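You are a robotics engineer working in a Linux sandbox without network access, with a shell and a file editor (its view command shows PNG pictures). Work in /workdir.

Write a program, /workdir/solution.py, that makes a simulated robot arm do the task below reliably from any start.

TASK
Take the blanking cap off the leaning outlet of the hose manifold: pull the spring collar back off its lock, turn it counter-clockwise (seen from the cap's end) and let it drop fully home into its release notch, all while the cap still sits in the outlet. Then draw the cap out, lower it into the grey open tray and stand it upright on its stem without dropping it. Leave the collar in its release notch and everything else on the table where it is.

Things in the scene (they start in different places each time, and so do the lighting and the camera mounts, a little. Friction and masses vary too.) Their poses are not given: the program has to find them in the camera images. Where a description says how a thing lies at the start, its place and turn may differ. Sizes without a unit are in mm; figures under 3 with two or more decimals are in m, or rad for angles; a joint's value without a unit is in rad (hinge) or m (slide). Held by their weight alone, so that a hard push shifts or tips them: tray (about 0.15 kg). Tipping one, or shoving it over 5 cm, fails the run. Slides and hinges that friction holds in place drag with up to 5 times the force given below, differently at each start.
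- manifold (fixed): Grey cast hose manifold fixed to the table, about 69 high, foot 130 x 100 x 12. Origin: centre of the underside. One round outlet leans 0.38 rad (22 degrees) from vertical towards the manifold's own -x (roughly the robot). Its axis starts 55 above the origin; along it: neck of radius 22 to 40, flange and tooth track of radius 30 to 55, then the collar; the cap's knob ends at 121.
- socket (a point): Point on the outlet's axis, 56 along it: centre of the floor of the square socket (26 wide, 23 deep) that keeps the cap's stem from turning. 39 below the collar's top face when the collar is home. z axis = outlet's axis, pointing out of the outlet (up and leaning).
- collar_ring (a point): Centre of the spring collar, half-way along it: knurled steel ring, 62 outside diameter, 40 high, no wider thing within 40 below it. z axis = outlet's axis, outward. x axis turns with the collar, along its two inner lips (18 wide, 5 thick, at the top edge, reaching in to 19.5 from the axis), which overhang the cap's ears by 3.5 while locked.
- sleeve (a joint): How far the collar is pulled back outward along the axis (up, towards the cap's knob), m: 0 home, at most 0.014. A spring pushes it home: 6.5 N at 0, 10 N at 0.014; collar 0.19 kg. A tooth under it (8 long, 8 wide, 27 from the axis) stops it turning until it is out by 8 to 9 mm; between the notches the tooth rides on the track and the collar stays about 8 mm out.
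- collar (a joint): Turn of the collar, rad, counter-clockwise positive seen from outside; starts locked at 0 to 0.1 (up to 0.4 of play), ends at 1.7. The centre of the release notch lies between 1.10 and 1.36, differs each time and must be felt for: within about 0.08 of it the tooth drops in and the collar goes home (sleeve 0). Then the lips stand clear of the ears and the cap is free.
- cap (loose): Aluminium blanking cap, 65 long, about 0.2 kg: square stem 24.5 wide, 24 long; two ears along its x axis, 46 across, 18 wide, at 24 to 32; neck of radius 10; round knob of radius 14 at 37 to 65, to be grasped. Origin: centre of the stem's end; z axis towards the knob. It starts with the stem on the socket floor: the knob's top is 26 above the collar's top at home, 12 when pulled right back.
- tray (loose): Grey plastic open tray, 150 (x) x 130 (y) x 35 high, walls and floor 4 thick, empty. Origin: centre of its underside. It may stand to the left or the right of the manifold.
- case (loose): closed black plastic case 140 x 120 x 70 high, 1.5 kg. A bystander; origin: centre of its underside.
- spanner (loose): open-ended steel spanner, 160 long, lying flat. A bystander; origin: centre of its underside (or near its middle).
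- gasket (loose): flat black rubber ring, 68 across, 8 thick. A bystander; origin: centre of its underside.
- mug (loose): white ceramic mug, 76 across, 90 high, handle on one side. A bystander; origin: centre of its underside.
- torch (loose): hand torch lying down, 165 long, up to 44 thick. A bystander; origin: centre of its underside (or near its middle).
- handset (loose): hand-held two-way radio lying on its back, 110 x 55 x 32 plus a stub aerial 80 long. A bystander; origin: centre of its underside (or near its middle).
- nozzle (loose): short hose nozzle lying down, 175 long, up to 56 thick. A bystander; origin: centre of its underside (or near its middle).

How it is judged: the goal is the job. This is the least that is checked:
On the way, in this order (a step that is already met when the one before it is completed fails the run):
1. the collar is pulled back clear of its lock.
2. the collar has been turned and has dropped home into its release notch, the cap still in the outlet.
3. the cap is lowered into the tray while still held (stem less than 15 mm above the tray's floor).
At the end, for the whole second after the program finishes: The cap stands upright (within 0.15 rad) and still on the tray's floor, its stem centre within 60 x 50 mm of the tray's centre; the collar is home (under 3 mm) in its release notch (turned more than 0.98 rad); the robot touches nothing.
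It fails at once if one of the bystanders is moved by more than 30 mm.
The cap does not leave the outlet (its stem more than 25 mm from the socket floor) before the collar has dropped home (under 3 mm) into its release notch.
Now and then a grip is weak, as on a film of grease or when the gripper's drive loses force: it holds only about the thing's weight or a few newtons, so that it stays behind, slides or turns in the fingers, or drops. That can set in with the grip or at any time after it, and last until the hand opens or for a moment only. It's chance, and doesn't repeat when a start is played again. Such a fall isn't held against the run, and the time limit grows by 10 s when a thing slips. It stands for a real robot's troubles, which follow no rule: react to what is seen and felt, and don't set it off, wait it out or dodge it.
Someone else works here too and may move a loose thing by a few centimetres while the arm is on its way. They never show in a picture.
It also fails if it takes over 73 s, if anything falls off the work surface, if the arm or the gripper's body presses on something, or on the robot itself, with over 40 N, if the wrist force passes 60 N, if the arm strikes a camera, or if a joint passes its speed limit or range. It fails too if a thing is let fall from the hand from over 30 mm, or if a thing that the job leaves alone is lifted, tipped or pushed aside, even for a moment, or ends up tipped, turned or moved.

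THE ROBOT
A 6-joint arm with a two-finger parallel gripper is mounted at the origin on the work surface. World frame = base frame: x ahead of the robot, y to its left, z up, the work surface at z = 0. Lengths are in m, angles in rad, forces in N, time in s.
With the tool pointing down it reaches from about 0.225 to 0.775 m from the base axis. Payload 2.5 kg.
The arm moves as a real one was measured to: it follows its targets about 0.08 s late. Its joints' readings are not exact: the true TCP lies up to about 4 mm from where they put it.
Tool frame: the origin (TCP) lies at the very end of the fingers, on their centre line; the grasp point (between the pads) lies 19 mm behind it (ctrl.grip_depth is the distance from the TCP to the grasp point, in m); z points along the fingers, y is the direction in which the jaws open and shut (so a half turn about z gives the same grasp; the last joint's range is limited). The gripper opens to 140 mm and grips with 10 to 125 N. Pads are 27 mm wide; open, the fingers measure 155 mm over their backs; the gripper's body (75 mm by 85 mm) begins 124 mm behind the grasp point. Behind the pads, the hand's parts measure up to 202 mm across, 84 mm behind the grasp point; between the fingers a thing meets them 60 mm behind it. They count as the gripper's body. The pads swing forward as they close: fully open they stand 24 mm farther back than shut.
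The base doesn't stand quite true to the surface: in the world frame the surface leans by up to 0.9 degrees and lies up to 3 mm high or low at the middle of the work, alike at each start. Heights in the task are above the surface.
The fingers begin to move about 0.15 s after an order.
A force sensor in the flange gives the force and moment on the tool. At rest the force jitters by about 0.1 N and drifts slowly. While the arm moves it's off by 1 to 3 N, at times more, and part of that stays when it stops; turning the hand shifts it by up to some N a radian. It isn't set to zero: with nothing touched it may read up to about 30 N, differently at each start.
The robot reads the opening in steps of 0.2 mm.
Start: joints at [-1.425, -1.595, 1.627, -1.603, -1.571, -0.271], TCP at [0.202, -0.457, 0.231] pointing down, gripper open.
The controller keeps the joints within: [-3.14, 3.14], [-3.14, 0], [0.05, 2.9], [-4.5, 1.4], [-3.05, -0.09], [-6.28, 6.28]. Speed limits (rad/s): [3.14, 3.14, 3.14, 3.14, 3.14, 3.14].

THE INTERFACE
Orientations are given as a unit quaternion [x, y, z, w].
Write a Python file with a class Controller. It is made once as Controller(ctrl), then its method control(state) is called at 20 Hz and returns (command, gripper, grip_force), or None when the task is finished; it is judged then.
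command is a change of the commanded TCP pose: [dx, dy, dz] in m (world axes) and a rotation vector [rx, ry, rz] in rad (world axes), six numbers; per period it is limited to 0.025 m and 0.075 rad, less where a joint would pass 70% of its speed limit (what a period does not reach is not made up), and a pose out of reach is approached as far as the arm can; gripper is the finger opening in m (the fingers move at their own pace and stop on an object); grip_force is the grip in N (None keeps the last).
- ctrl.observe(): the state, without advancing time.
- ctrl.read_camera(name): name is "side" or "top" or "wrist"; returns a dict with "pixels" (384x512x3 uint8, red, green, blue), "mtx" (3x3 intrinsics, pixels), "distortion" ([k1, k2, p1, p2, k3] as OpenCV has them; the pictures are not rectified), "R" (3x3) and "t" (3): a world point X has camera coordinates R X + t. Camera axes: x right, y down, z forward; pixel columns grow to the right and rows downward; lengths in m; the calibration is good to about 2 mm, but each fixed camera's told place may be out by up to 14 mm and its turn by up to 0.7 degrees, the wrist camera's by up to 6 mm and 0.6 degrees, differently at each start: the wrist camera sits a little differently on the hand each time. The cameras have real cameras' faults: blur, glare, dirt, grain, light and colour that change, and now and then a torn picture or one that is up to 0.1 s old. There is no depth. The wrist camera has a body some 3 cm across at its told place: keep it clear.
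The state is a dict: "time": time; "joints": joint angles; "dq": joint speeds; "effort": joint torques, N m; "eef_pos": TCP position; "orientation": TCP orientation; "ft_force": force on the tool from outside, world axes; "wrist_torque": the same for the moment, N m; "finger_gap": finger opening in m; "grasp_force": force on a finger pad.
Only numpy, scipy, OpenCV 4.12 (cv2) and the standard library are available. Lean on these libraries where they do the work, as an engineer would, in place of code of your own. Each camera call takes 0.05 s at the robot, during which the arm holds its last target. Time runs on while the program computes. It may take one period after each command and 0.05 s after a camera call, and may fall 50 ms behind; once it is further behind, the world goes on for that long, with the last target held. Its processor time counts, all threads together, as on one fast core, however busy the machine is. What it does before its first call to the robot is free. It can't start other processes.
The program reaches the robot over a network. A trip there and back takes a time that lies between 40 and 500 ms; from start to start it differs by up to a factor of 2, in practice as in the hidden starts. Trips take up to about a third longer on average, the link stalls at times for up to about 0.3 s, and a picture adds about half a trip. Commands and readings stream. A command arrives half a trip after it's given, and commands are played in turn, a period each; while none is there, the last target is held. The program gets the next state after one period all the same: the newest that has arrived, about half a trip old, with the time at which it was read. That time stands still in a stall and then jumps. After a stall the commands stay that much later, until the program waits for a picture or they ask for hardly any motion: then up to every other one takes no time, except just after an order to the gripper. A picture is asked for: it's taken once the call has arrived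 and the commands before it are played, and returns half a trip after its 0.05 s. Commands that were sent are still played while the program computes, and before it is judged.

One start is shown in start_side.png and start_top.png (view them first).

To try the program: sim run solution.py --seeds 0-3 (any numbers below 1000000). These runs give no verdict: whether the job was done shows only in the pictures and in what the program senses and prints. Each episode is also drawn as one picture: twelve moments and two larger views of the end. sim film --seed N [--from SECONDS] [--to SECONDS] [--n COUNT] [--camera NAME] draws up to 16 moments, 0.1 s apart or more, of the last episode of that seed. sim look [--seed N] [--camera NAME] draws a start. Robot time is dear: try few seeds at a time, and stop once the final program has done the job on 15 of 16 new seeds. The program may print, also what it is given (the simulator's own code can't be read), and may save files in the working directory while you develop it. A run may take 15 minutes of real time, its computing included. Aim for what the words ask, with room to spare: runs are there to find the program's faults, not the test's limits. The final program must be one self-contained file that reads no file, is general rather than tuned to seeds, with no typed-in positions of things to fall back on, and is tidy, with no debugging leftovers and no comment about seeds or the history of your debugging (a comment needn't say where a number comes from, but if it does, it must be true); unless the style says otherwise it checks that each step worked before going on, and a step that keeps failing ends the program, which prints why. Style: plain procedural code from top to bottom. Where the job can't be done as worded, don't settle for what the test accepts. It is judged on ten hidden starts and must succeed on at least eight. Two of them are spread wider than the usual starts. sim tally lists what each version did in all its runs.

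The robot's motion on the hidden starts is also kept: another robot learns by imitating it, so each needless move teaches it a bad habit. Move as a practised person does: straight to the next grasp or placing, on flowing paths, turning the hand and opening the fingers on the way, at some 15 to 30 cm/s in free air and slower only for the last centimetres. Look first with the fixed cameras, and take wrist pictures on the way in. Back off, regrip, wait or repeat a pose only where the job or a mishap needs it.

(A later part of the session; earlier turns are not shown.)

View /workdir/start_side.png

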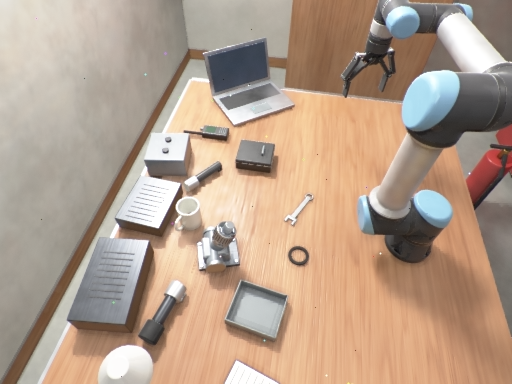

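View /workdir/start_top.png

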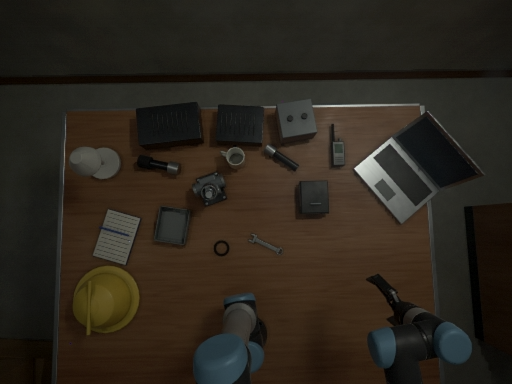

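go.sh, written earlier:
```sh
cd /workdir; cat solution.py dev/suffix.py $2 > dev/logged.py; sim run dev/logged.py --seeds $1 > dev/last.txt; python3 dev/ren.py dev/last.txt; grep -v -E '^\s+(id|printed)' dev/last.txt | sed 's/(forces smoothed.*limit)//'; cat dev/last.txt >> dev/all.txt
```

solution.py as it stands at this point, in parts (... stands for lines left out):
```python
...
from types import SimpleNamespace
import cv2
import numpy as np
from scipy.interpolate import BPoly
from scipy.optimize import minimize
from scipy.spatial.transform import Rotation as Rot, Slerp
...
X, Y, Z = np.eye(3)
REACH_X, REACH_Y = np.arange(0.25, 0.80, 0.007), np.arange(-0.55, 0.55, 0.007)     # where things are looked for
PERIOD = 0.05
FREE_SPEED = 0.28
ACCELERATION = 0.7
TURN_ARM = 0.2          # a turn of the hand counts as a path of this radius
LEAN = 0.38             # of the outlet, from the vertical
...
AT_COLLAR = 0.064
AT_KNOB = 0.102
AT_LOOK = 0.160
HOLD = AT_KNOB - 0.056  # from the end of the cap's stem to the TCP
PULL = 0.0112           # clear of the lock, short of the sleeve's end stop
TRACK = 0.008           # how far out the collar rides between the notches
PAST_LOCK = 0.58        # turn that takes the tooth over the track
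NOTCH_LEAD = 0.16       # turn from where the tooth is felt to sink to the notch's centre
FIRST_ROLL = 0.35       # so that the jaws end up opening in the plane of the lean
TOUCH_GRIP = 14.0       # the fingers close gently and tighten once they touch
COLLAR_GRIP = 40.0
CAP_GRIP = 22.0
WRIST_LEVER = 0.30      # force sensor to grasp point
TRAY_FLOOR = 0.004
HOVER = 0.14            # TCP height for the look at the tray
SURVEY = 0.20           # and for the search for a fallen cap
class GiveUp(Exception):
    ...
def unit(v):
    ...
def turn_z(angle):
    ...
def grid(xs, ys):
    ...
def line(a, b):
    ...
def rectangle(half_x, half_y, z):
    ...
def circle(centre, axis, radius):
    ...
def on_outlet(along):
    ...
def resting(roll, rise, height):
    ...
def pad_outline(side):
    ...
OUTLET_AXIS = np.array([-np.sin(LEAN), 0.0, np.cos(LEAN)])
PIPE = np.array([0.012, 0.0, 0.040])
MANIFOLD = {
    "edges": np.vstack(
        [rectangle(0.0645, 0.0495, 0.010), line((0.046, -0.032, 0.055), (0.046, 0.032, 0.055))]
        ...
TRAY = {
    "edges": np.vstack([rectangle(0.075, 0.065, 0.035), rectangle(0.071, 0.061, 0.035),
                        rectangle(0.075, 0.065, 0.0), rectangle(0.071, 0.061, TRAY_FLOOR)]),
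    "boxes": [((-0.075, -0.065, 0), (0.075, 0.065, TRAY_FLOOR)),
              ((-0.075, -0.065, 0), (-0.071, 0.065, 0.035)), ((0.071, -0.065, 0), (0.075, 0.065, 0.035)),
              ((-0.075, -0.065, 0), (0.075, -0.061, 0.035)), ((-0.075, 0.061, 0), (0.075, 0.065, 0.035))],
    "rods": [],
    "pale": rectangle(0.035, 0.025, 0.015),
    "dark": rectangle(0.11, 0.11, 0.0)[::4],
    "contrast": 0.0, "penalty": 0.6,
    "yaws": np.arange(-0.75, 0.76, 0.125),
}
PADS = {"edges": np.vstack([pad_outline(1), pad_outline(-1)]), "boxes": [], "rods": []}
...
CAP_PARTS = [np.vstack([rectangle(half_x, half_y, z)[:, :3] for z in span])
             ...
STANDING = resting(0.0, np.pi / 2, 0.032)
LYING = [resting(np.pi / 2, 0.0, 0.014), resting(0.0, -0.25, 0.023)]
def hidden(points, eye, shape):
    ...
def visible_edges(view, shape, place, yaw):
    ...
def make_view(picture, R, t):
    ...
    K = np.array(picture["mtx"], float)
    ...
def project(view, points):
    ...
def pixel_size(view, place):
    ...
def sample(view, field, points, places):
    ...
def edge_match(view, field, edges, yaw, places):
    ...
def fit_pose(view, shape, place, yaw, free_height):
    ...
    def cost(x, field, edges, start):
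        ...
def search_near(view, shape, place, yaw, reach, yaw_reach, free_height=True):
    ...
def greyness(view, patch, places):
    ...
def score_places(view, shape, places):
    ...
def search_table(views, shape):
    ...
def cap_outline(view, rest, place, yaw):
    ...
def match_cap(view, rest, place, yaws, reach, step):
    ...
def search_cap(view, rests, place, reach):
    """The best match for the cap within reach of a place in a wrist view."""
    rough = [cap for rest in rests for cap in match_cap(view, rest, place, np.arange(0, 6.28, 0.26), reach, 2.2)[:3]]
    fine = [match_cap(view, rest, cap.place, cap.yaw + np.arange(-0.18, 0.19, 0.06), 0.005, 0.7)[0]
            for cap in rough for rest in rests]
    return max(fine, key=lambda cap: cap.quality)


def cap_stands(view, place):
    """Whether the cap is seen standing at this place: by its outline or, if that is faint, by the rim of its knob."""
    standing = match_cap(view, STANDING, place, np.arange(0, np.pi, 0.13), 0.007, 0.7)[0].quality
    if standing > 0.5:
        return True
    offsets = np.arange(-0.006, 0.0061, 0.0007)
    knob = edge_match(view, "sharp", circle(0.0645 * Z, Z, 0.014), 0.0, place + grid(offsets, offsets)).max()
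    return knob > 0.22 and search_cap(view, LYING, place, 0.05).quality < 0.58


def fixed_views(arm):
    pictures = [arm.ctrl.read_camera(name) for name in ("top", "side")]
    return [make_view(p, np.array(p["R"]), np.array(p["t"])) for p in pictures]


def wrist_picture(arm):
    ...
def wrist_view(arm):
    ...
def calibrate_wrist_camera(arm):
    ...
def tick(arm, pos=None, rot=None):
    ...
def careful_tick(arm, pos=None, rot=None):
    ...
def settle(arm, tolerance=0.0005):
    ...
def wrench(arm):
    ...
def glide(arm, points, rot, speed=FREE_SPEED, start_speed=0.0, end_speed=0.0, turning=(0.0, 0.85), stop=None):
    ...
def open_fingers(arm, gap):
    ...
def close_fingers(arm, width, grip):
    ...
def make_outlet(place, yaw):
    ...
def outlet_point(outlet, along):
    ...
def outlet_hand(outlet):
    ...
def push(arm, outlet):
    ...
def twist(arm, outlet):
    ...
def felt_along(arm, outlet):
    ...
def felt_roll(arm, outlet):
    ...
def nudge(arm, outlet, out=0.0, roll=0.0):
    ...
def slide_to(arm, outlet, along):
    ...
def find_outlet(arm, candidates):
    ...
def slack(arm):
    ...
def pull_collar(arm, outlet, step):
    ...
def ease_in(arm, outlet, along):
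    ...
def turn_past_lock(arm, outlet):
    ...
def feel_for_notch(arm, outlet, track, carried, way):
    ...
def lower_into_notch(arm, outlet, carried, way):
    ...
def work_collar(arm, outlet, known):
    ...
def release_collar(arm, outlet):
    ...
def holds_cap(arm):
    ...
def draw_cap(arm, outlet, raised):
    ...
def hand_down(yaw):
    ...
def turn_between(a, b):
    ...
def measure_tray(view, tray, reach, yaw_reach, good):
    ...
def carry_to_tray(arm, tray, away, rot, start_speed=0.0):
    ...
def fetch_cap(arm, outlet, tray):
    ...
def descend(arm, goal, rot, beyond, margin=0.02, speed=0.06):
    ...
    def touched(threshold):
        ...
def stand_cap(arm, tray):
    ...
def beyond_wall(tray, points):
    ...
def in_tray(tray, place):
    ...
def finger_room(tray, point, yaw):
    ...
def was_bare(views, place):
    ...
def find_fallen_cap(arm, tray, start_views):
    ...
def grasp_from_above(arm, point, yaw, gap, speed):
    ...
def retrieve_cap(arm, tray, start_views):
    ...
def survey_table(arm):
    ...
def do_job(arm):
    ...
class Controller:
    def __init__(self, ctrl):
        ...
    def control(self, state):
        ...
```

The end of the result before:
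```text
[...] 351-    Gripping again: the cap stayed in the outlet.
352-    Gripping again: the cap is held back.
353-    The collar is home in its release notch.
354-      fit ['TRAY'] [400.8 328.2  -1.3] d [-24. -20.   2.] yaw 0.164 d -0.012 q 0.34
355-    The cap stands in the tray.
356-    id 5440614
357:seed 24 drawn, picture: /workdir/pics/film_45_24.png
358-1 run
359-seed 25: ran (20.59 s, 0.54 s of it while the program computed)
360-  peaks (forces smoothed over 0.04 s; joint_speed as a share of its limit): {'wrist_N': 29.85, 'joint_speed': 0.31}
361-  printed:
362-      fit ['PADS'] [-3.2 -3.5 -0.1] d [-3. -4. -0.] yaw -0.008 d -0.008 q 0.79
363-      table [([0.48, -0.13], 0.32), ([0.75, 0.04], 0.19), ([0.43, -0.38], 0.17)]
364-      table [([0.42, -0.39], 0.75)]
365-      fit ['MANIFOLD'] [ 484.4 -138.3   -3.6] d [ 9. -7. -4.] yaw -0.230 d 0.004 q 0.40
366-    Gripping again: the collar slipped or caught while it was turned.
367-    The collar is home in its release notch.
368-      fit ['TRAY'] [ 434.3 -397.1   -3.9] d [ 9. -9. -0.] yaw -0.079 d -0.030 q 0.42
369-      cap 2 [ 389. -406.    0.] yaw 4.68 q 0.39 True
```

```bash
cd /workdir && cat dev/suffix.py; bash dev/go.sh 214; cat dev/t11.py
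```

```text

# ---- development logging
import pickle, sys
_LOG=[];_PICS=[];_FITS=[]
_tick=tick
def tick(arm,pos=None,rot=None):
    f=sys._getframe(1)
    while f.f_code.co_name in('nudge','careful_tick','glide'): f=f.f_back
    _LOG.append(dict(arm.state,cp=arm.pos if pos is None else pos,cr=(arm.rot if rot is None else rot).as_quat(),tag=f.f_code.co_name,zero=arm.zero))
    yield from _tick(arm,pos,rot)
_sn=search_near
def search_near(view,shape,place,yaw,*a,**k):
    r=_sn(view,shape,place,yaw,*a,**k);_FITS.append((len(_PICS)-1,place,yaw,r))
    print('  fit',[k for k,v in globals().items() if v is shape],np.round(r[0]*1000,1),'d',np.round((r[0]-place)*1000),'yaw %.3f d %.3f q %.2f'%(r[1],r[1]-yaw,r[2]));return r
_st=search_table
def search_table(v,s):
    r=_st(v,s);print('  table',[(np.round(p[:2],2).tolist(),round(float(q),2)) for p,y,q in r]);return r
class _Ctrl:
    def __init__(s,c): s.c=c
    def __getattr__(s,n): return getattr(s.c,n)
    def read_camera(s,n):
        p=s.c.read_camera(n);_PICS.append((n,p,len(_LOG)));return p
_C=Controller
class Controller(_C):
    def __init__(s,c): _C.__init__(s,_Ctrl(c))
    def control(s,st):
        try: c=_C.control(s,st)
        except Exception:
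            import traceback;print(traceback.format_exc());c=None
        if c is None:
            k=int(abs(_PICS[1][1]['t'][0])*1e7);print('id',k)
            pickle.dump((_LOG,_PICS,_FITS,s.arm.camera_error),open('/workdir/data/p0_%d.pkl'%k,'wb'))
        return c
_sc=search_cap
def search_cap(v,rests,p,r):
    c=_sc(v,rests,p,r);print('  cap',len(rests),np.round(c.place*1000),'yaw %.2f q %.2f'%(c.yaw,c.quality),c.rest is LYING[1]);return c
seed 214: ran (27.37 s, 1.38 s of it while the program computed)
  peaks : {'wrist_N': 18.06, 'joint_speed': 0.43}; upsets: ['tray was moved 24 mm at 12.0 s']
      fit ['PADS'] [0.8 2.3 0.8] d [1. 2. 1.] yaw 0.006 d 0.006 q 0.79
      table [([0.57, -0.06], 0.35), ([0.47, -0.33], 0.23), ([0.74, 0.08], 0.21)]
      table [([0.46, -0.35], 0.73)]
      fit ['MANIFOLD'] [566.3 -63.8  -2.2] d [-2. -6. -2.] yaw 0.397 d -0.008 q 0.35
    The collar is home in its release notch.
      fit ['TRAY'] [ 466.7 -379.3   -2.2] d [ 10. -27.   0.] yaw 0.153 d -0.008 q 0.34
    The cap has fallen: picking it up.
      fit ['TRAY'] [ 465.7 -378.2   -2.2] d [-1.  1.  0.] yaw 0.142 d -0.011 q 0.53
      cap 2 [ 456. -393.   -2.] yaw 3.90 q 0.36 True
      cap 1 [ 465. -381.   -2.] yaw 3.50 q 0.69 False
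      fit ['TRAY'] [ 464.4 -374.8   -2.2] d [-1.  3.  0.] yaw 0.117 d -0.026 q 0.34
    The cap stands in the tray.
seed 214 drawn, picture: /workdir/pics/film_106_214.png
1 run
import sys,pickle; sys.path.insert(0,'.')
from solution import *
np.set_printoptions(precision=2,suppress=True,linewidth=150)
A=[];B=[]
for s in [*range(16),*range(100,140)]:
    d=pickle.load(open(f'data/fix_{s}.pkl','rb'))
    vs=[make_view(d[n],d[n]['R'],d[n]['t']) for n in('top','side')]
    r=search_table(vs,TRAY)
    for k,(p,y,q) in enumerate(r[:2]):
        row=[s,q]
        for v in vs:
            f=search_near(v,TRAY,p,y,.025,.05,False)
            a,b=(sample(v,'tone',turn_z(y).apply(TRAY[n][:,:3]),f[0][None]).mean() for n in('pale','dark'))
            row+=[f[2],a-b]
        (B if k else A).append(row)
A=np.array(A);B=np.array(B)
for X_ in A,B: print(np.percentile(X_[:,1:],[0,5,50,95,100],axis=0))
print(A[np.argsort(A[:,1])[:6]]);print(B[np.argsort(-B[:,1])[:8]])
```

```bash
cd /workdir && cat > dev/t12.py <<'E'
import sys,pickle,glob; sys.path.insert(0,'.')
from solution import *
np.set_printoptions(precision=3,suppress=True,linewidth=150)
log,pics,fits,ce=pickle.load(open('data/run_214.pkl','rb'))
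print([(n,i,log[min(i,len(log)-1)]['tag']) for n,p,i in pics])
for l in log[205:290]: print(l['tag'],'%.2f'%l['time'],l['eef_pos'],'%.4f %.1f'%(l['finger_gap'],l['grasp_force']),l['ft_force'])
E
python3 dev/t12.py
```

```text
[('wrist', 0, 'find_outlet'), ('top', 0, 'find_outlet'), ('side', 0, 'find_outlet'), ('wrist', 58, 'slide_to'), ('wrist', 106, 'turn_past_lock'), ('wrist', 230, 'descend'), ('wrist', 263, 'descend'), ('wrist', 292, 'find_fallen_cap'), ('wrist', 292, 'find_fallen_cap'), ('wrist', 331, 'descend'), ('wrist', 403, 'descend'), ('wrist', 458, 'settle')]
carry_to_tray 11.44 [ 0.502 -0.111  0.219] 0.0264 22.7 [ -6.405 -10.246  -0.77 ]
carry_to_tray 11.49 [ 0.498 -0.123  0.222] 0.0264 22.7 [ -7.117 -12.376  -0.597]
carry_to_tray 11.54 [ 0.495 -0.135  0.224] 0.0264 22.7 [ -6.85  -13.356  -1.412]
carry_to_tray 11.59 [ 0.492 -0.148  0.225] 0.0264 22.7 [ -6.309 -13.448  -2.48 ]
carry_to_tray 11.64 [ 0.489 -0.161  0.225] 0.0264 22.7 [ -6.431 -14.524  -1.116]
carry_to_tray 11.69 [ 0.486 -0.173  0.225] 0.0264 22.7 [ -6.47  -12.308  -1.819]
carry_to_tray 11.74 [ 0.484 -0.186  0.224] 0.0264 22.7 [ -6.567 -12.38   -2.284]
carry_to_tray 11.79 [ 0.481 -0.198  0.222] 0.0264 22.7 [ -5.18  -11.574  -1.924]
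carry_to_tray 11.84 [ 0.479 -0.21   0.221] 0.0264 22.7 [ -5.65  -11.355  -3.12 ]
carry_to_tray 11.89 [ 0.477 -0.222  0.218] 0.0264 22.7 [ -5.71  -11.171  -1.018]
carry_to_tray 11.94 [ 0.475 -0.234  0.216] 0.0264 22.7 [ -7.553 -11.675  -0.809]
carry_to_tray 11.99 [ 0.473 -0.246  0.213] 0.0264 22.7 [ -6.633 -11.907  -1.18 ]
carry_to_tray 12.04 [ 0.471 -0.258  0.209] 0.0264 22.7 [ -6.073 -11.861  -1.203]
carry_to_tray 12.09 [ 0.469 -0.269  0.206] 0.0264 22.7 [ -5.438 -12.225  -3.396]
carry_to_tray 12.14 [ 0.467 -0.281  0.201] 0.0264 22.7 [ -5.42  -11.096  -2.359]
carry_to_tray 12.19 [ 0.466 -0.293  0.196] 0.0264 22.7 [ -5.811 -11.023  -1.416]
carry_to_tray 12.24 [ 0.464 -0.305  0.191] 0.0264 22.7 [ -5.685 -12.484  -1.104]
carry_to_tray 12.29 [ 0.462 -0.316  0.184] 0.0264 22.7 [ -4.53  -11.831  -2.02 ]
carry_to_tray 12.34 [ 0.461 -0.327  0.177] 0.0264 22.7 [ -6.584 -12.653  -2.42 ]
carry_to_tray 12.39 [ 0.459 -0.335  0.17 ] 0.0264 22.7 [ -5.741 -14.169  -2.225]
carry_to_tray 12.44 [ 0.458 -0.342  0.163] 0.0264 22.7 [ -5.368 -13.615  -3.783]
carry_to_tray 12.49 [ 0.458 -0.347  0.156] 0.0264 22.7 [ -7.317 -13.251  -1.708]
carry_to_tray 12.54 [ 0.457 -0.35   0.15 ] 0.0264 22.7 [ -6.358 -12.63   -5.441]
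settle 12.59 [ 0.457 -0.351  0.145] 0.0264 22.7 [ -5.801 -13.153  -3.468]
settle 12.64 [ 0.457 -0.352  0.142] 0.0264 22.7 [ -6.249 -13.164  -3.931]
descend 12.69 [ 0.457 -0.352  0.14 ] 0.0264 22.7 [ -6.475 -12.193  -2.622]
descend 13.02 [ 0.457 -0.352  0.14 ] 0.0264 22.7 [ -5.812 -12.37   -2.493]
descend 13.07 [ 0.457 -0.352  0.14 ] 0.0264 22.7 [ -5.973 -11.897  -2.181]
descend 13.12 [ 0.457 -0.353  0.14 ] 0.0264 22.7 [ -6.5   -11.851  -1.906]
descend 13.17 [ 0.458 -0.354  0.139] 0.0264 22.7 [ -6.756 -12.006  -2.214]
descend 13.22 [ 0.458 -0.356  0.137] 0.0264 22.7 [ -6.188 -11.585  -1.925]
descend 13.27 [ 0.46  -0.359  0.133] 0.0264 22.7 [ -5.683 -11.658  -0.769]
descend 13.32 [ 0.461 -0.363  0.129] 0.0264 22.7 [ -6.687 -12.23   -1.24 ]
descend 13.37 [ 0.462 -0.367  0.122] 0.0264 22.7 [ -5.496 -12.651  -1.69 ]
descend 13.42 [ 0.464 -0.371  0.114] 0.0264 22.7 [ -6.429 -12.39   -0.192]
descend 13.47 [ 0.465 -0.374  0.106] 0.0264 22.7 [ -5.709 -12.32   -1.158]
descend 13.52 [ 0.466 -0.376  0.097] 0.0264 22.7 [ -5.821 -13.331  -2.499]
descend 13.57 [ 0.466 -0.378  0.088] 0.0264 22.7 [ -5.02  -13.129  -3.303]
descend 13.62 [ 0.466 -0.379  0.08 ] 0.0264 22.7 [ -5.94  -12.726  -4.4  ]
descend 13.67 [ 0.466 -0.379  0.074] 0.0264 22.7 [ -4.864 -12.084  -3.695]
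descend 13.72 [ 0.466 -0.379  0.07 ] 0.0264 22.7 [ -6.171 -12.313  -3.38 ]
descend 13.77 [ 0.466 -0.379  0.066] 0.0264 22.7 [ -7.258 -12.543  -3.314]
descend 13.82 [ 0.467 -0.379  0.063] 0.0264 22.7 [ -6.81  -12.601  -2.   ]
descend 13.87 [ 0.467 -0.379  0.06 ] 0.0264 22.7 [ -5.889 -13.039  -2.298]
descend 13.92 [ 0.466 -0.379  0.058] 0.0264 22.7 [ -5.513 -12.773  -3.133]
descend 13.97 [ 0.467 -0.379  0.056] 0.0264 22.7 [ -6.459 -12.134  -2.576]
descend 14.02 [ 0.467 -0.379  0.055] 0.0264 22.7 [ -5.905 -12.268  -2.592]
descend 14.07 [ 0.467 -0.379  0.054] 0.0264 22.7 [ -5.731 -12.473  -2.137]
descend 14.12 [ 0.467 -0.379  0.053] 0.0264 22.7 [ -5.683 -12.351  -2.605]
descend 14.17 [ 0.467 -0.379  0.052] 0.0264 22.7 [ -5.897 -12.304  -2.194]
descend 14.22 [ 0.467 -0.379  0.052] 0.0264 22.7 [ -6.156 -12.995  -1.99 ]
descend 14.27 [ 0.467 -0.379  0.051] 0.0264 22.7 [ -6.154 -12.283  -2.544]
descend 14.32 [ 0.467 -0.379  0.051] 0.0264 22.7 [ -6.428 -11.846  -2.338]
descend 14.37 [ 0.467 -0.379  0.051] 0.0264 22.7 [ -5.915 -11.963  -2.265]
descend 14.42 [ 0.467 -0.379  0.05 ] 0.0264 22.7 [ -5.28  -12.002  -2.552]
descend 14.47 [ 0.467 -0.379  0.05 ] 0.0264 22.7 [ -5.705 -11.911  -2.602]
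descend 14.52 [ 0.467 -0.379  0.049] 0.0264 22.7 [ -6.254 -12.028  -2.14 ]
descend 14.57 [ 0.467 -0.379  0.049] 0.0264 22.7 [ -6.288 -11.661  -2.088]
descend 14.57 [ 0.467 -0.379  0.049] 0.0264 22.7 [ -6.288 -11.661  -2.088]
descend 14.94 [ 0.467 -0.379  0.048] 0.0264 22.7 [ -6.302 -12.197  -2.324]
descend 14.99 [ 0.467 -0.379  0.048] 0.0264 22.7 [ -6.242 -12.076  -2.017]
descend 15.04 [ 0.467 -0.379  0.048] 0.0264 22.7 [ -6.142 -12.193  -2.009]
descend 15.09 [ 0.467 -0.379  0.047] 0.0264 22.7 [ -6.366 -12.16   -2.011]
descend 15.14 [ 0.467 -0.379  0.047] 0.0264 22.7 [ -6.136 -12.32   -1.741]
descend 15.19 [ 0.467 -0.379  0.047] 0.0264 22.7 [ -5.909 -12.16   -2.164]
descend 15.24 [ 0.467 -0.379  0.046] 0.0264 23.1 [ -7.25  -12.063   2.636]
descend 15.29 [ 0.467 -0.379  0.046] 0.0264 23.4 [ -7.501 -11.374   6.007]
open_fingers 15.34 [ 0.467 -0.38   0.046] 0.0264 23.7 [ -8.437 -10.737   9.83 ]
open_fingers 15.39 [ 0.467 -0.38   0.046] 0.0264 23.7 [ -8.155 -10.601   9.582]
open_fingers 15.44 [ 0.467 -0.38   0.046] 0.0264 23.0 [ -6.252 -11.795   0.901]
open_fingers 15.49 [ 0.467 -0.379  0.046] 0.0264 22.9 [ -5.882 -11.939  -0.059]
open_fingers 15.54 [ 0.467 -0.379  0.046] 0.0264 22.9 [ -5.723 -12.483  -0.116]
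stand_cap 15.59 [ 0.467 -0.379  0.046] 0.0363 0.0 [ -6.162 -12.143  -0.551]
stand_cap 15.64 [ 0.467 -0.379  0.046] 0.0482 0.0 [ -5.936 -12.162  -0.364]
stand_cap 15.69 [ 0.467 -0.379  0.046] 0.0499 0.0 [ -6.041 -12.486  -0.78 ]
stand_cap 15.74 [ 0.467 -0.379  0.047] 0.0499 0.0 [ -6.142 -12.344  -1.114]
stand_cap 15.79 [ 0.467 -0.379  0.048] 0.0499 0.0 [ -6.731 -12.532  -1.923]
stand_cap 15.84 [ 0.467 -0.379  0.052] 0.0499 0.0 [ -6.429 -12.221  -2.831]
stand_cap 15.89 [ 0.467 -0.379  0.056] 0.0499 0.0 [ -5.589 -11.863  -2.233]
stand_cap 15.94 [ 0.467 -0.379  0.063] 0.0499 0.0 [ -5.775 -13.116  -3.35 ]
stand_cap 15.99 [ 0.467 -0.379  0.071] 0.0499 0.0 [ -7.135 -11.788  -2.363]
stand_cap 16.04 [ 0.467 -0.379  0.081] 0.0499 0.0 [ -6.996 -10.514  -1.161]
stand_cap 16.09 [ 0.467 -0.379  0.09 ] 0.0499 0.0 [ -6.072 -11.259  -0.532]
stand_cap 16.14 [ 0.467 -0.38   0.099] 0.0499 0.0 [ -6.601 -12.347   0.183]
stand_cap 16.19 [ 0.467 -0.38   0.105] 0.0499 0.0 [ -5.813 -12.875  -0.281]
```

```bash
cd /workdir && cat > dev/t13.py <<'E'
import sys,pickle,glob; sys.path.insert(0,'.')
from solution import *
np.set_printoptions(precision=3,suppress=True,linewidth=150)
log,pics,fits,ce=pickle.load(open('data/run_214.pkl','rb'))
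floor=fits[2][3][0]+TRAY_FLOOR*Z
ims=[]
for k in (7,8,11):
    p=pics[k][1]; v=make_view(p,ce[0]@p['R'],ce[0]@p['t']+ce[1])
    if k==11: floor=fits[-1][3][0]+TRAY_FLOOR*Z
    for r in (.007,.012):
        c=match_cap(v,STANDING,floor,np.arange(0,np.pi,.13),r,.7)[0]
        o=np.arange(-r,r+1e-4,.0007);g=grid(o,o);e=edge_match(v,'sharp',circle(.0645*Z,Z,.014),0.,floor+g)
        print(k,r,c.quality,(c.place-floor)*1000,e.max(),g[e.argmax()]*1000)
    im=cv2.undistort(p['pixels'],p['mtx'],np.array(p['distortion']))[...,::-1]
    im=cv2.resize(im,None,fx=3,fy=3,interpolation=cv2.INTER_CUBIC)
    for q in project(v,circle(.0645*Z,Z,.014)[:,:3]+floor): cv2.circle(im,tuple(np.int32(q*3+1)),1,(0,0,255),-1)
    for q in project(v,cap_outline(v,STANDING,c.place,c.yaw)[0]+c.place): cv2.circle(im,tuple(np.int32(q*3+1)),1,(0,255,0),-1)
    ims.append(im[380:830,600:1080])
cv2.imwrite('dev/m.png',np.hstack(ims))
E
python3 dev/t13.py
```

View /workdir/dev/m.png

```text
7 0.007 0.4573717 [ 0.69  -1.407  0.   ] 0.17468482 [ 0.  -0.7  0. ]
7 0.012 0.45790276 [ 0.584 -1.513  0.   ] 0.17377903 [-0.1 -0.8 -0. ]
8 0.007 0.4595023 [ 0.692 -1.406  0.   ] 0.17765284 [ 0.  -0.7  0. ]
8 0.012 0.4603849 [ 0.587 -1.511  0.   ] 0.17741884 [-0.1 -0.8 -0. ]
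11 0.007 0.53262794 [ 0.701 -0.699  0.   ] 0.32440034 [ 1.4 -0.7  0. ]
11 0.012 0.53136295 [ 0.602 -0.098  0.   ] 0.32237253 [ 1.3 -0.8  0. ]
```

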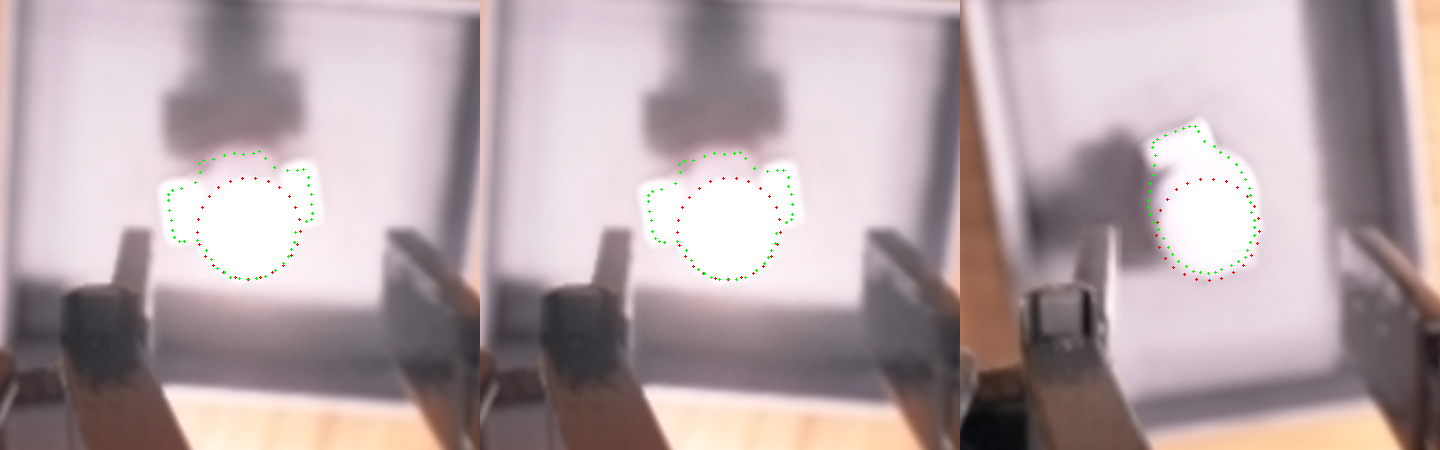

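```bash
cd /workdir && cat > dev/t14.py <<'E'
import sys,pickle,glob; sys.path.insert(0,'.')
from solution import *
np.set_printoptions(precision=2,suppress=True,linewidth=150)
def sc(v,floor):
    c=match_cap(v,STANDING,floor,np.arange(0,np.pi,.13),.007,.7)[0]
    o=np.arange(-.006,.0061,.0007);e=edge_match(v,'sharp',circle(.0645*Z,Z,.014),0.,floor+grid(o,o)).max()
    return c.quality,e,search_cap(v,LYING,floor,.05).quality
tiles=[]
for f in sorted(glob.glob('data/run_*.pkl'),key=lambda p:int(p[9:-4])):
    log,pics,fits,ce=pickle.load(open(f,'rb'))
    tf=[x for x in fits[2:] if x[3][2]>.2]
    if not tf or ce is None: continue
    for k,(n,p,i) in enumerate(pics):
        l=log[min(i,len(log)-1)]
        prev=[x for x in tf if x[0]<=k]
        if n!='wrist' or not prev or l['finger_gap']<.04 or l['eef_pos'][2]<.09: continue
        floor=prev[-1][3][0]+TRAY_FLOOR*Z
        if np.linalg.norm(l['eef_pos'][:2]-floor[:2])>.08: continue
        v=make_view(p,ce[0]@p['R'],ce[0]@p['t']+ce[1])
        r=sc(v,floor); e=sc(v,floor+turn_z(prev[-1][3][1]).apply([0.045,0.035,0]))
        print(f[9:-4],k,'z %.2f'%l['eef_pos'][2],np.array(r),'off',np.array(e[:2]))
        u=np.int32(project(v,floor+.03*Z)); im=cv2.getRectSubPix(np.ascontiguousarray(p['pixels'][...,::-1]),(180,180),(float(u[0]),float(u[1])))
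        cv2.putText(im,'%s/%d'%(f[9:-4],k),(2,14),0,.5,(0,0,255),1);cv2.putText(im,'%.2f %.2f %.2f'%r,(2,174),0,.55,(255,0,0),2);tiles.append(im)
while len(tiles)%7: tiles.append(tiles[0]*0)
cv2.imwrite('dev/m.png',np.vstack([np.hstack(tiles[k:k+7]) for k in range(0,len(tiles),7)]))
E
python3 dev/t14.py
```

View /workdir/dev/m.png

```text
0 5 z 0.11 [0.65 0.47 0.35] off [0.25 0.17]
1 5 z 0.11 [0.51 0.51 0.37] off [0.27 0.17]
2 5 z 0.11 [0.63 0.53 0.29] off [0.08 0.06]
4 5 z 0.11 [0.64 0.37 0.38] off [0.2  0.09]
5 5 z 0.11 [0.58 0.43 0.38] off [0.22 0.17]
6 5 z 0.11 [0.42 0.4  0.34] off [0.02 0.14]
7 5 z 0.11 [0.54 0.48 0.36] off [0.22 0.12]
8 5 z 0.11 [0.59 0.43 0.42] off [0.26 0.12]
9 5 z 0.11 [0.33 0.43 0.33] off [0.21 0.16]
10 5 z 0.11 [0.73 0.57 0.35] off [0.23 0.16]
11 5 z 0.11 [0.31 0.5  0.36] off [0.27 0.08]
13 6 z 0.12 [0.19 0.69 0.38] off [0.05 0.1 ]
13 7 z 0.12 [0.18 0.69 0.37] off [0.04 0.11]
13 8 z 0.20 [0.73 0.55 0.32] off [0.22 0.18]
13 10 z 0.11 [0.65 0.59 0.38] off [0.21 0.06]
14 6 z 0.11 [0.6  0.53 0.43] off [0.13 0.22]
20 5 z 0.11 [0.61 0.46 0.45] off [0.25 0.18]
22 6 z 0.20 [0.03 0.15 0.62] off [0.22 0.16]
22 8 z 0.11 [0.05 0.07 0.41] off [0.18 0.15]
22 9 z 0.11 [0.05 0.08 0.42] off [0.19 0.17]
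22 10 z 0.20 [-0.    0.04  0.47] off [0.23 0.15]
22 12 z 0.12 [0.71 0.56 0.36] off [0.25 0.18]
23 5 z 0.12 [0.5  0.41 0.29] off [0.23 0.18]
24 5 z 0.12 [0.64 0.4  0.41] off [0.24 0.26]
25 5 z 0.11 [0.37 0.45 0.38] off [0.2  0.14]
26 5 z 0.19 [0.01 0.07 0.34] off [0.11 0.1 ]
26 6 z 0.19 [-0.08  0.2   0.34] off [0.1 0.1]
27 6 z 0.12 [0.15 0.42 0.34] off [0.19 0.17]
27 7 z 0.12 [0.17 0.43 0.35] off [0.18 0.16]
27 8 z 0.20 [0.34 0.4  0.4 ] off [0.21 0.16]
27 9 z 0.20 [0.36 0.4  0.39] off [0.2  0.16]
214 7 z 0.12 [0.46 0.18 0.41] off [0.23 0.07]
214 8 z 0.12 [0.46 0.18 0.41] off [0.22 0.07]
214 9 z 0.20 [0.69 0.36 0.36] off [0.26 0.15]
214 11 z 0.12 [0.53 0.32 0.33] off [0.23 0.15]
```

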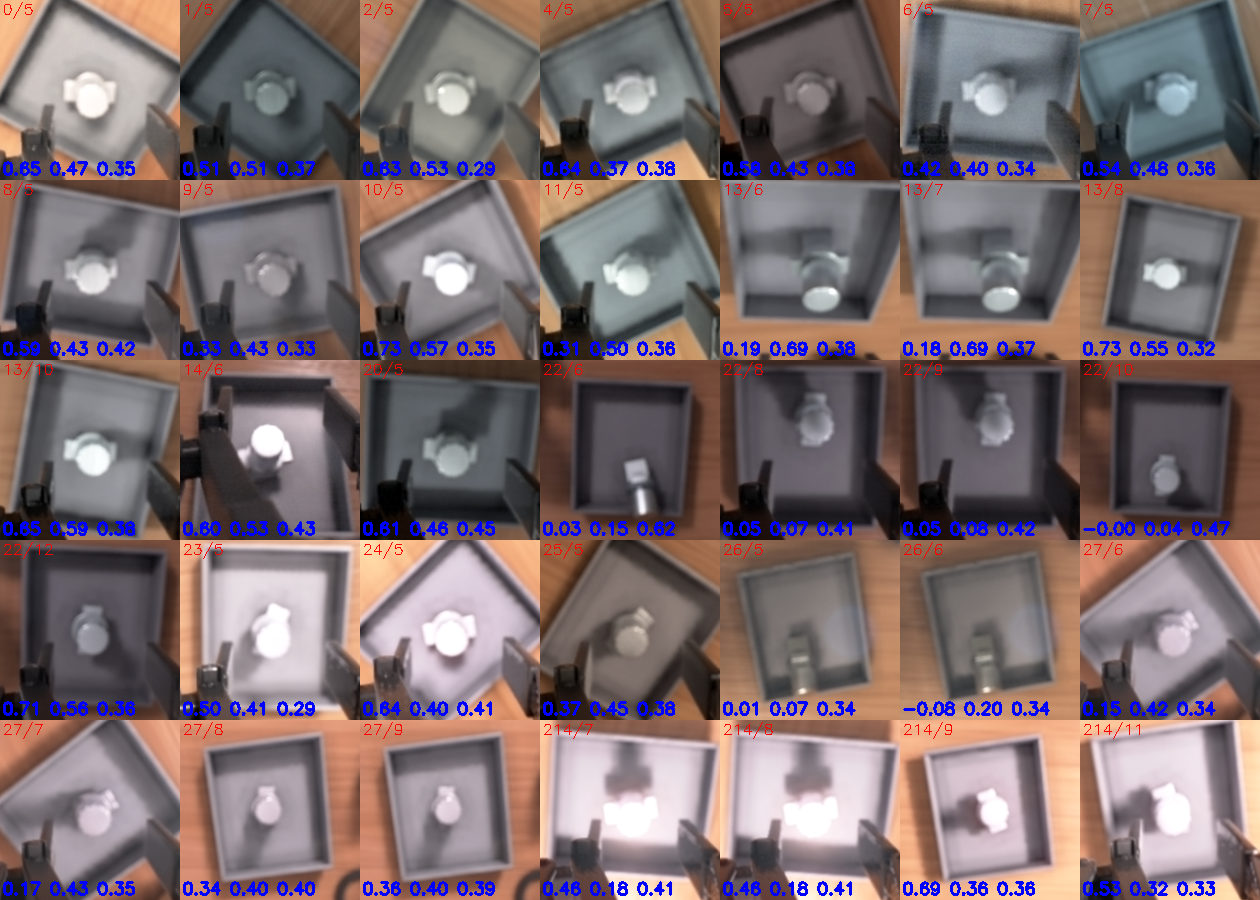

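```bash
cd /workdir && python3 - <<'E'
s=open('solution.py').read()
a=s[s.index('def cap_stands'):s.index('def fixed_views')]
b='''def cap_stands(view, place):
    """Whether the cap is seen standing here. A faint outline, or its knob's rim, will do unless it is seen lying."""
    outline = match_cap(view, STANDING, place, np.arange(0, np.pi, 0.13), 0.007, 0.7)[0].quality
    if outline > 0.5:
        return True
    offsets = np.arange(-0.006, 0.0061, 0.0007)
    rim = edge_match(view, "sharp", circle(0.0645 * Z, Z, 0.014), 0.0, place + grid(offsets, offsets)).max()
    return (outline > 0.28 or rim > 0.22) and search_cap(view, LYING, place, 0.05).quality < 0.58


'''
open('solution.py','w').write(s.replace(a,b))
E
awk 'length>120{print FILENAME": "FNR}' solution.py; bash dev/go.sh 211,214,215 || true; python3 - <<'E'
import pickle,numpy as np
np.set_printoptions(precision=1,suppress=True)
from scipy.spatial.transform import Rotation as Rot
for s in (24,211,215):
    log=pickle.load(open(f'/workdir/data/run_{s}.pkl','rb'))[0]
    d=[l for l in log if l['tag']=='draw_cap'][:20]
    R=Rot.from_quat(d[0]['cr']).inv()
    print(s)
    for l in d: print('  %.1f gap %.1f g %.0f'%(-R.apply(l['eef_pos']-d[0]['eef_pos'])[2]*1000,l['finger_gap']*1000,l['grasp_force']),R.apply(l['ft_force']-l['zero'][:3]))
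E
```

```text
seed 211: ran (18.98 s, 0.53 s of it while the program computed)
  peaks : {'wrist_N': 15.07, 'joint_speed': 0.28}; upsets: ['tray was moved 22 mm at 14.3 s']
      fit ['PADS'] [ 1.5 -0.2 -0.1] d [ 2. -0. -0.] yaw 0.007 d 0.007 q 0.83
      table [([0.57, -0.0], 0.39), ([0.7, 0.07], 0.21), ([0.42, 0.22], 0.2)]
      table [([0.42, 0.21], 0.68)]
      fit ['MANIFOLD'] [587.4  -6.5  -4.3] d [13. -2. -4.] yaw -0.109 d -0.013 q 0.36
    The collar is home in its release notch.
    Gripping again: the cap slipped in the outlet.
      fit ['TRAY'] [454.4 219.2  -4.3] d [32.  5.  0.] yaw -0.202 d -0.011 q 0.35
    The cap stands in the tray.
seed 214: ran (17.75 s, 0.81 s of it while the program computed)
  peaks : {'wrist_N': 17.27, 'joint_speed': 0.29}; upsets: ['tray was moved 24 mm at 11.9 s']
      fit ['PADS'] [0.8 2.3 0.8] d [1. 2. 1.] yaw 0.006 d 0.006 q 0.79
      table [([0.57, -0.06], 0.35), ([0.47, -0.33], 0.23), ([0.74, 0.08], 0.21)]
      table [([0.46, -0.35], 0.73)]
      fit ['MANIFOLD'] [566.2 -63.9  -2.5] d [-2. -6. -3.] yaw 0.395 d -0.009 q 0.35
    The collar is home in its release notch.
      fit ['TRAY'] [ 466.8 -379.5   -2.5] d [ 10. -27.   0.] yaw 0.155 d -0.006 q 0.34
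      cap 2 [ 479. -390.    1.] yaw 6.30 q 0.41 True
    The cap stands in the tray.
seed 215: ran (16.47 s, 0.53 s of it while the program computed)
  peaks : {'wrist_N': 19.88, 'joint_speed': 0.35}; upsets: ['tray was moved 25 mm at 11.6 s']
      fit ['PADS'] [0.4 0.6 1.9] d [0. 1. 2.] yaw -0.005 d -0.005 q 0.81
      table [([0.48, -0.09], 0.37), ([0.49, 0.18], 0.25), ([0.75, 0.03], 0.25)]
      table [([0.51, 0.18], 0.78)]
      fit ['MANIFOLD'] [ 472.3 -104.5   -3.7] d [ -8. -13.  -4.] yaw -0.006 d -0.019 q 0.32
    The collar is home in its release notch.
      fit ['TRAY'] [490.1 191.8  -3.7] d [-23.  10.   0.] yaw -0.128 d -0.016 q 0.39
      cap 2 [487. 175.   0.] yaw 4.16 q 0.27 True
    The cap stands in the tray.
seed 211 drawn, picture: /workdir/pics/film_109_211.png
seed 214 drawn, picture: /workdir/pics/film_109_214.png
seed 215 drawn, picture: /workdir/pics/film_109_215.png
3 run
24
  -0.0 gap 26.9 g 14 [ 1.1 -0.8 -4.8]
  0.1 gap 26.4 g 23 [ 0.3  1.2 -3.6]
  0.2 gap 26.4 g 23 [ 0.5  0.1 -0.4]
  0.4 gap 26.4 g 23 [0.8 0.4 2.6]
  1.2 gap 26.4 g 23 [-0.4 -0.5  2. ]
  2.4 gap 26.4 g 22 [-0.9 -0.6  2.1]
  4.1 gap 26.4 g 21 [ 0.2 -0.9  2. ]
  6.1 gap 26.7 g 16 [ 0.2 -0.1  1.6]
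  8.1 gap 26.7 g 15 [ 0.7 -0.2  1.7]
  10.2 gap 26.7 g 14 [ 0.2 -0.8  1.9]
  12.1 gap 26.7 g 13 [ 0.9 -0.4  1.5]
  14.2 gap 26.7 g 12 [ 1.2 -0.7  1.1]
  16.2 gap 26.7 g 10 [ 0.5 -1.1  1.2]
  18.2 gap 26.7 g 8 [ 0.4 -0.9  1.1]
  20.6 gap 25.6 g 13 [ 0.9 -0.9  2.1]
  0.1 gap 26.9 g 17 [-0.2  0.5 -2. ]
  0.1 gap 26.4 g 23 [-0.5  1.  -4.1]
  0.1 gap 26.4 g 22 [-0.4  0.3 -0.5]
  0.4 gap 26.4 g 22 [0.2 0.8 2.2]
  1.2 gap 26.4 g 22 [0.7 0.8 2. ]
211
  -0.0 gap 26.9 g 16 [-0.3 -0.8 -1.5]
  0.0 gap 26.9 g 16 [ 0.1 -1.  -1.4]
  0.1 gap 26.6 g 23 [-0.2 -0.8 -1.4]
  0.2 gap 26.6 g 23 [ 0.  -1.3  1.8]
  0.7 gap 26.6 g 22 [-0.5 -1.3  1.6]
  1.8 gap 27.4 g 9 [-0.3 -0.5  1.1]
  3.5 gap 27.7 g 4 [-0.1 -1.   0.2]
  5.4 gap 27.7 g 4 [ 0.3 -0.4  0.3]
  -0.0 gap 26.9 g 17 [-1.1  0.4 -2.1]
  -0.0 gap 26.9 g 17 [-0.4 -1.1 -1.2]
  0.0 gap 26.6 g 23 [-0.7 -0.7 -1.3]
  0.1 gap 26.6 g 22 [-0.3 -1.   2.4]
  0.7 gap 26.6 g 22 [-0.  -1.2  1.7]
  1.8 gap 26.6 g 22 [-0.8 -0.8  1.9]
  3.4 gap 26.6 g 22 [-0.8 -1.2  1.6]
  5.3 gap 26.6 g 22 [-1.2 -0.3  1.8]
  7.3 gap 26.6 g 22 [-0.8 -0.5  1.1]
  9.3 gap 26.6 g 22 [ 0.  -1.4  1.7]
  11.3 gap 26.6 g 22 [-1.  -0.6  1.9]
  13.3 gap 26.6 g 22 [-0.1 -0.5  1.8]
215
  -0.0 gap 26.9 g 16 [ 0.1  0.  -1.6]
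  0.0 gap 26.9 g 16 [ 0.2 -0.2 -1.7]
  0.1 gap 26.4 g 23 [ 0.6 -0.7 -1.7]
  0.2 gap 26.4 g 23 [ 0.5 -0.5  2.2]
  0.7 gap 26.4 g 23 [ 0.3 -0.9  2.4]
  1.8 gap 26.4 g 23 [ 0.2 -0.9  2.2]
  3.4 gap 26.4 g 23 [ 0.4 -0.6  2.4]
  5.4 gap 26.4 g 23 [ 0.6 -0.2  2.6]
  7.4 gap 26.4 g 23 [ 0.7 -0.7  2.5]
  9.4 gap 26.4 g 23 [ 1.  -0.8  1.7]
  11.4 gap 26.4 g 23 [ 0.4 -0.2  1.4]
  13.4 gap 26.4 g 23 [ 0.9 -0.8  1.5]
  15.4 gap 26.4 g 23 [ 0.8 -0.4  1.2]
  17.4 gap 26.4 g 23 [0.7 0.  1.7]
  19.6 gap 26.4 g 23 [ 1.2 -0.7  2.1]
  22.2 gap 26.4 g 23 [0.3 0.5 2. ]
  25.4 gap 26.4 g 23 [0.5 0.5 2.4]
  29.0 gap 26.4 g 23 [ 0.3 -0.6  1.5]
  33.2 gap 26.4 g 23 [-0.1 -0.1  1.8]
```

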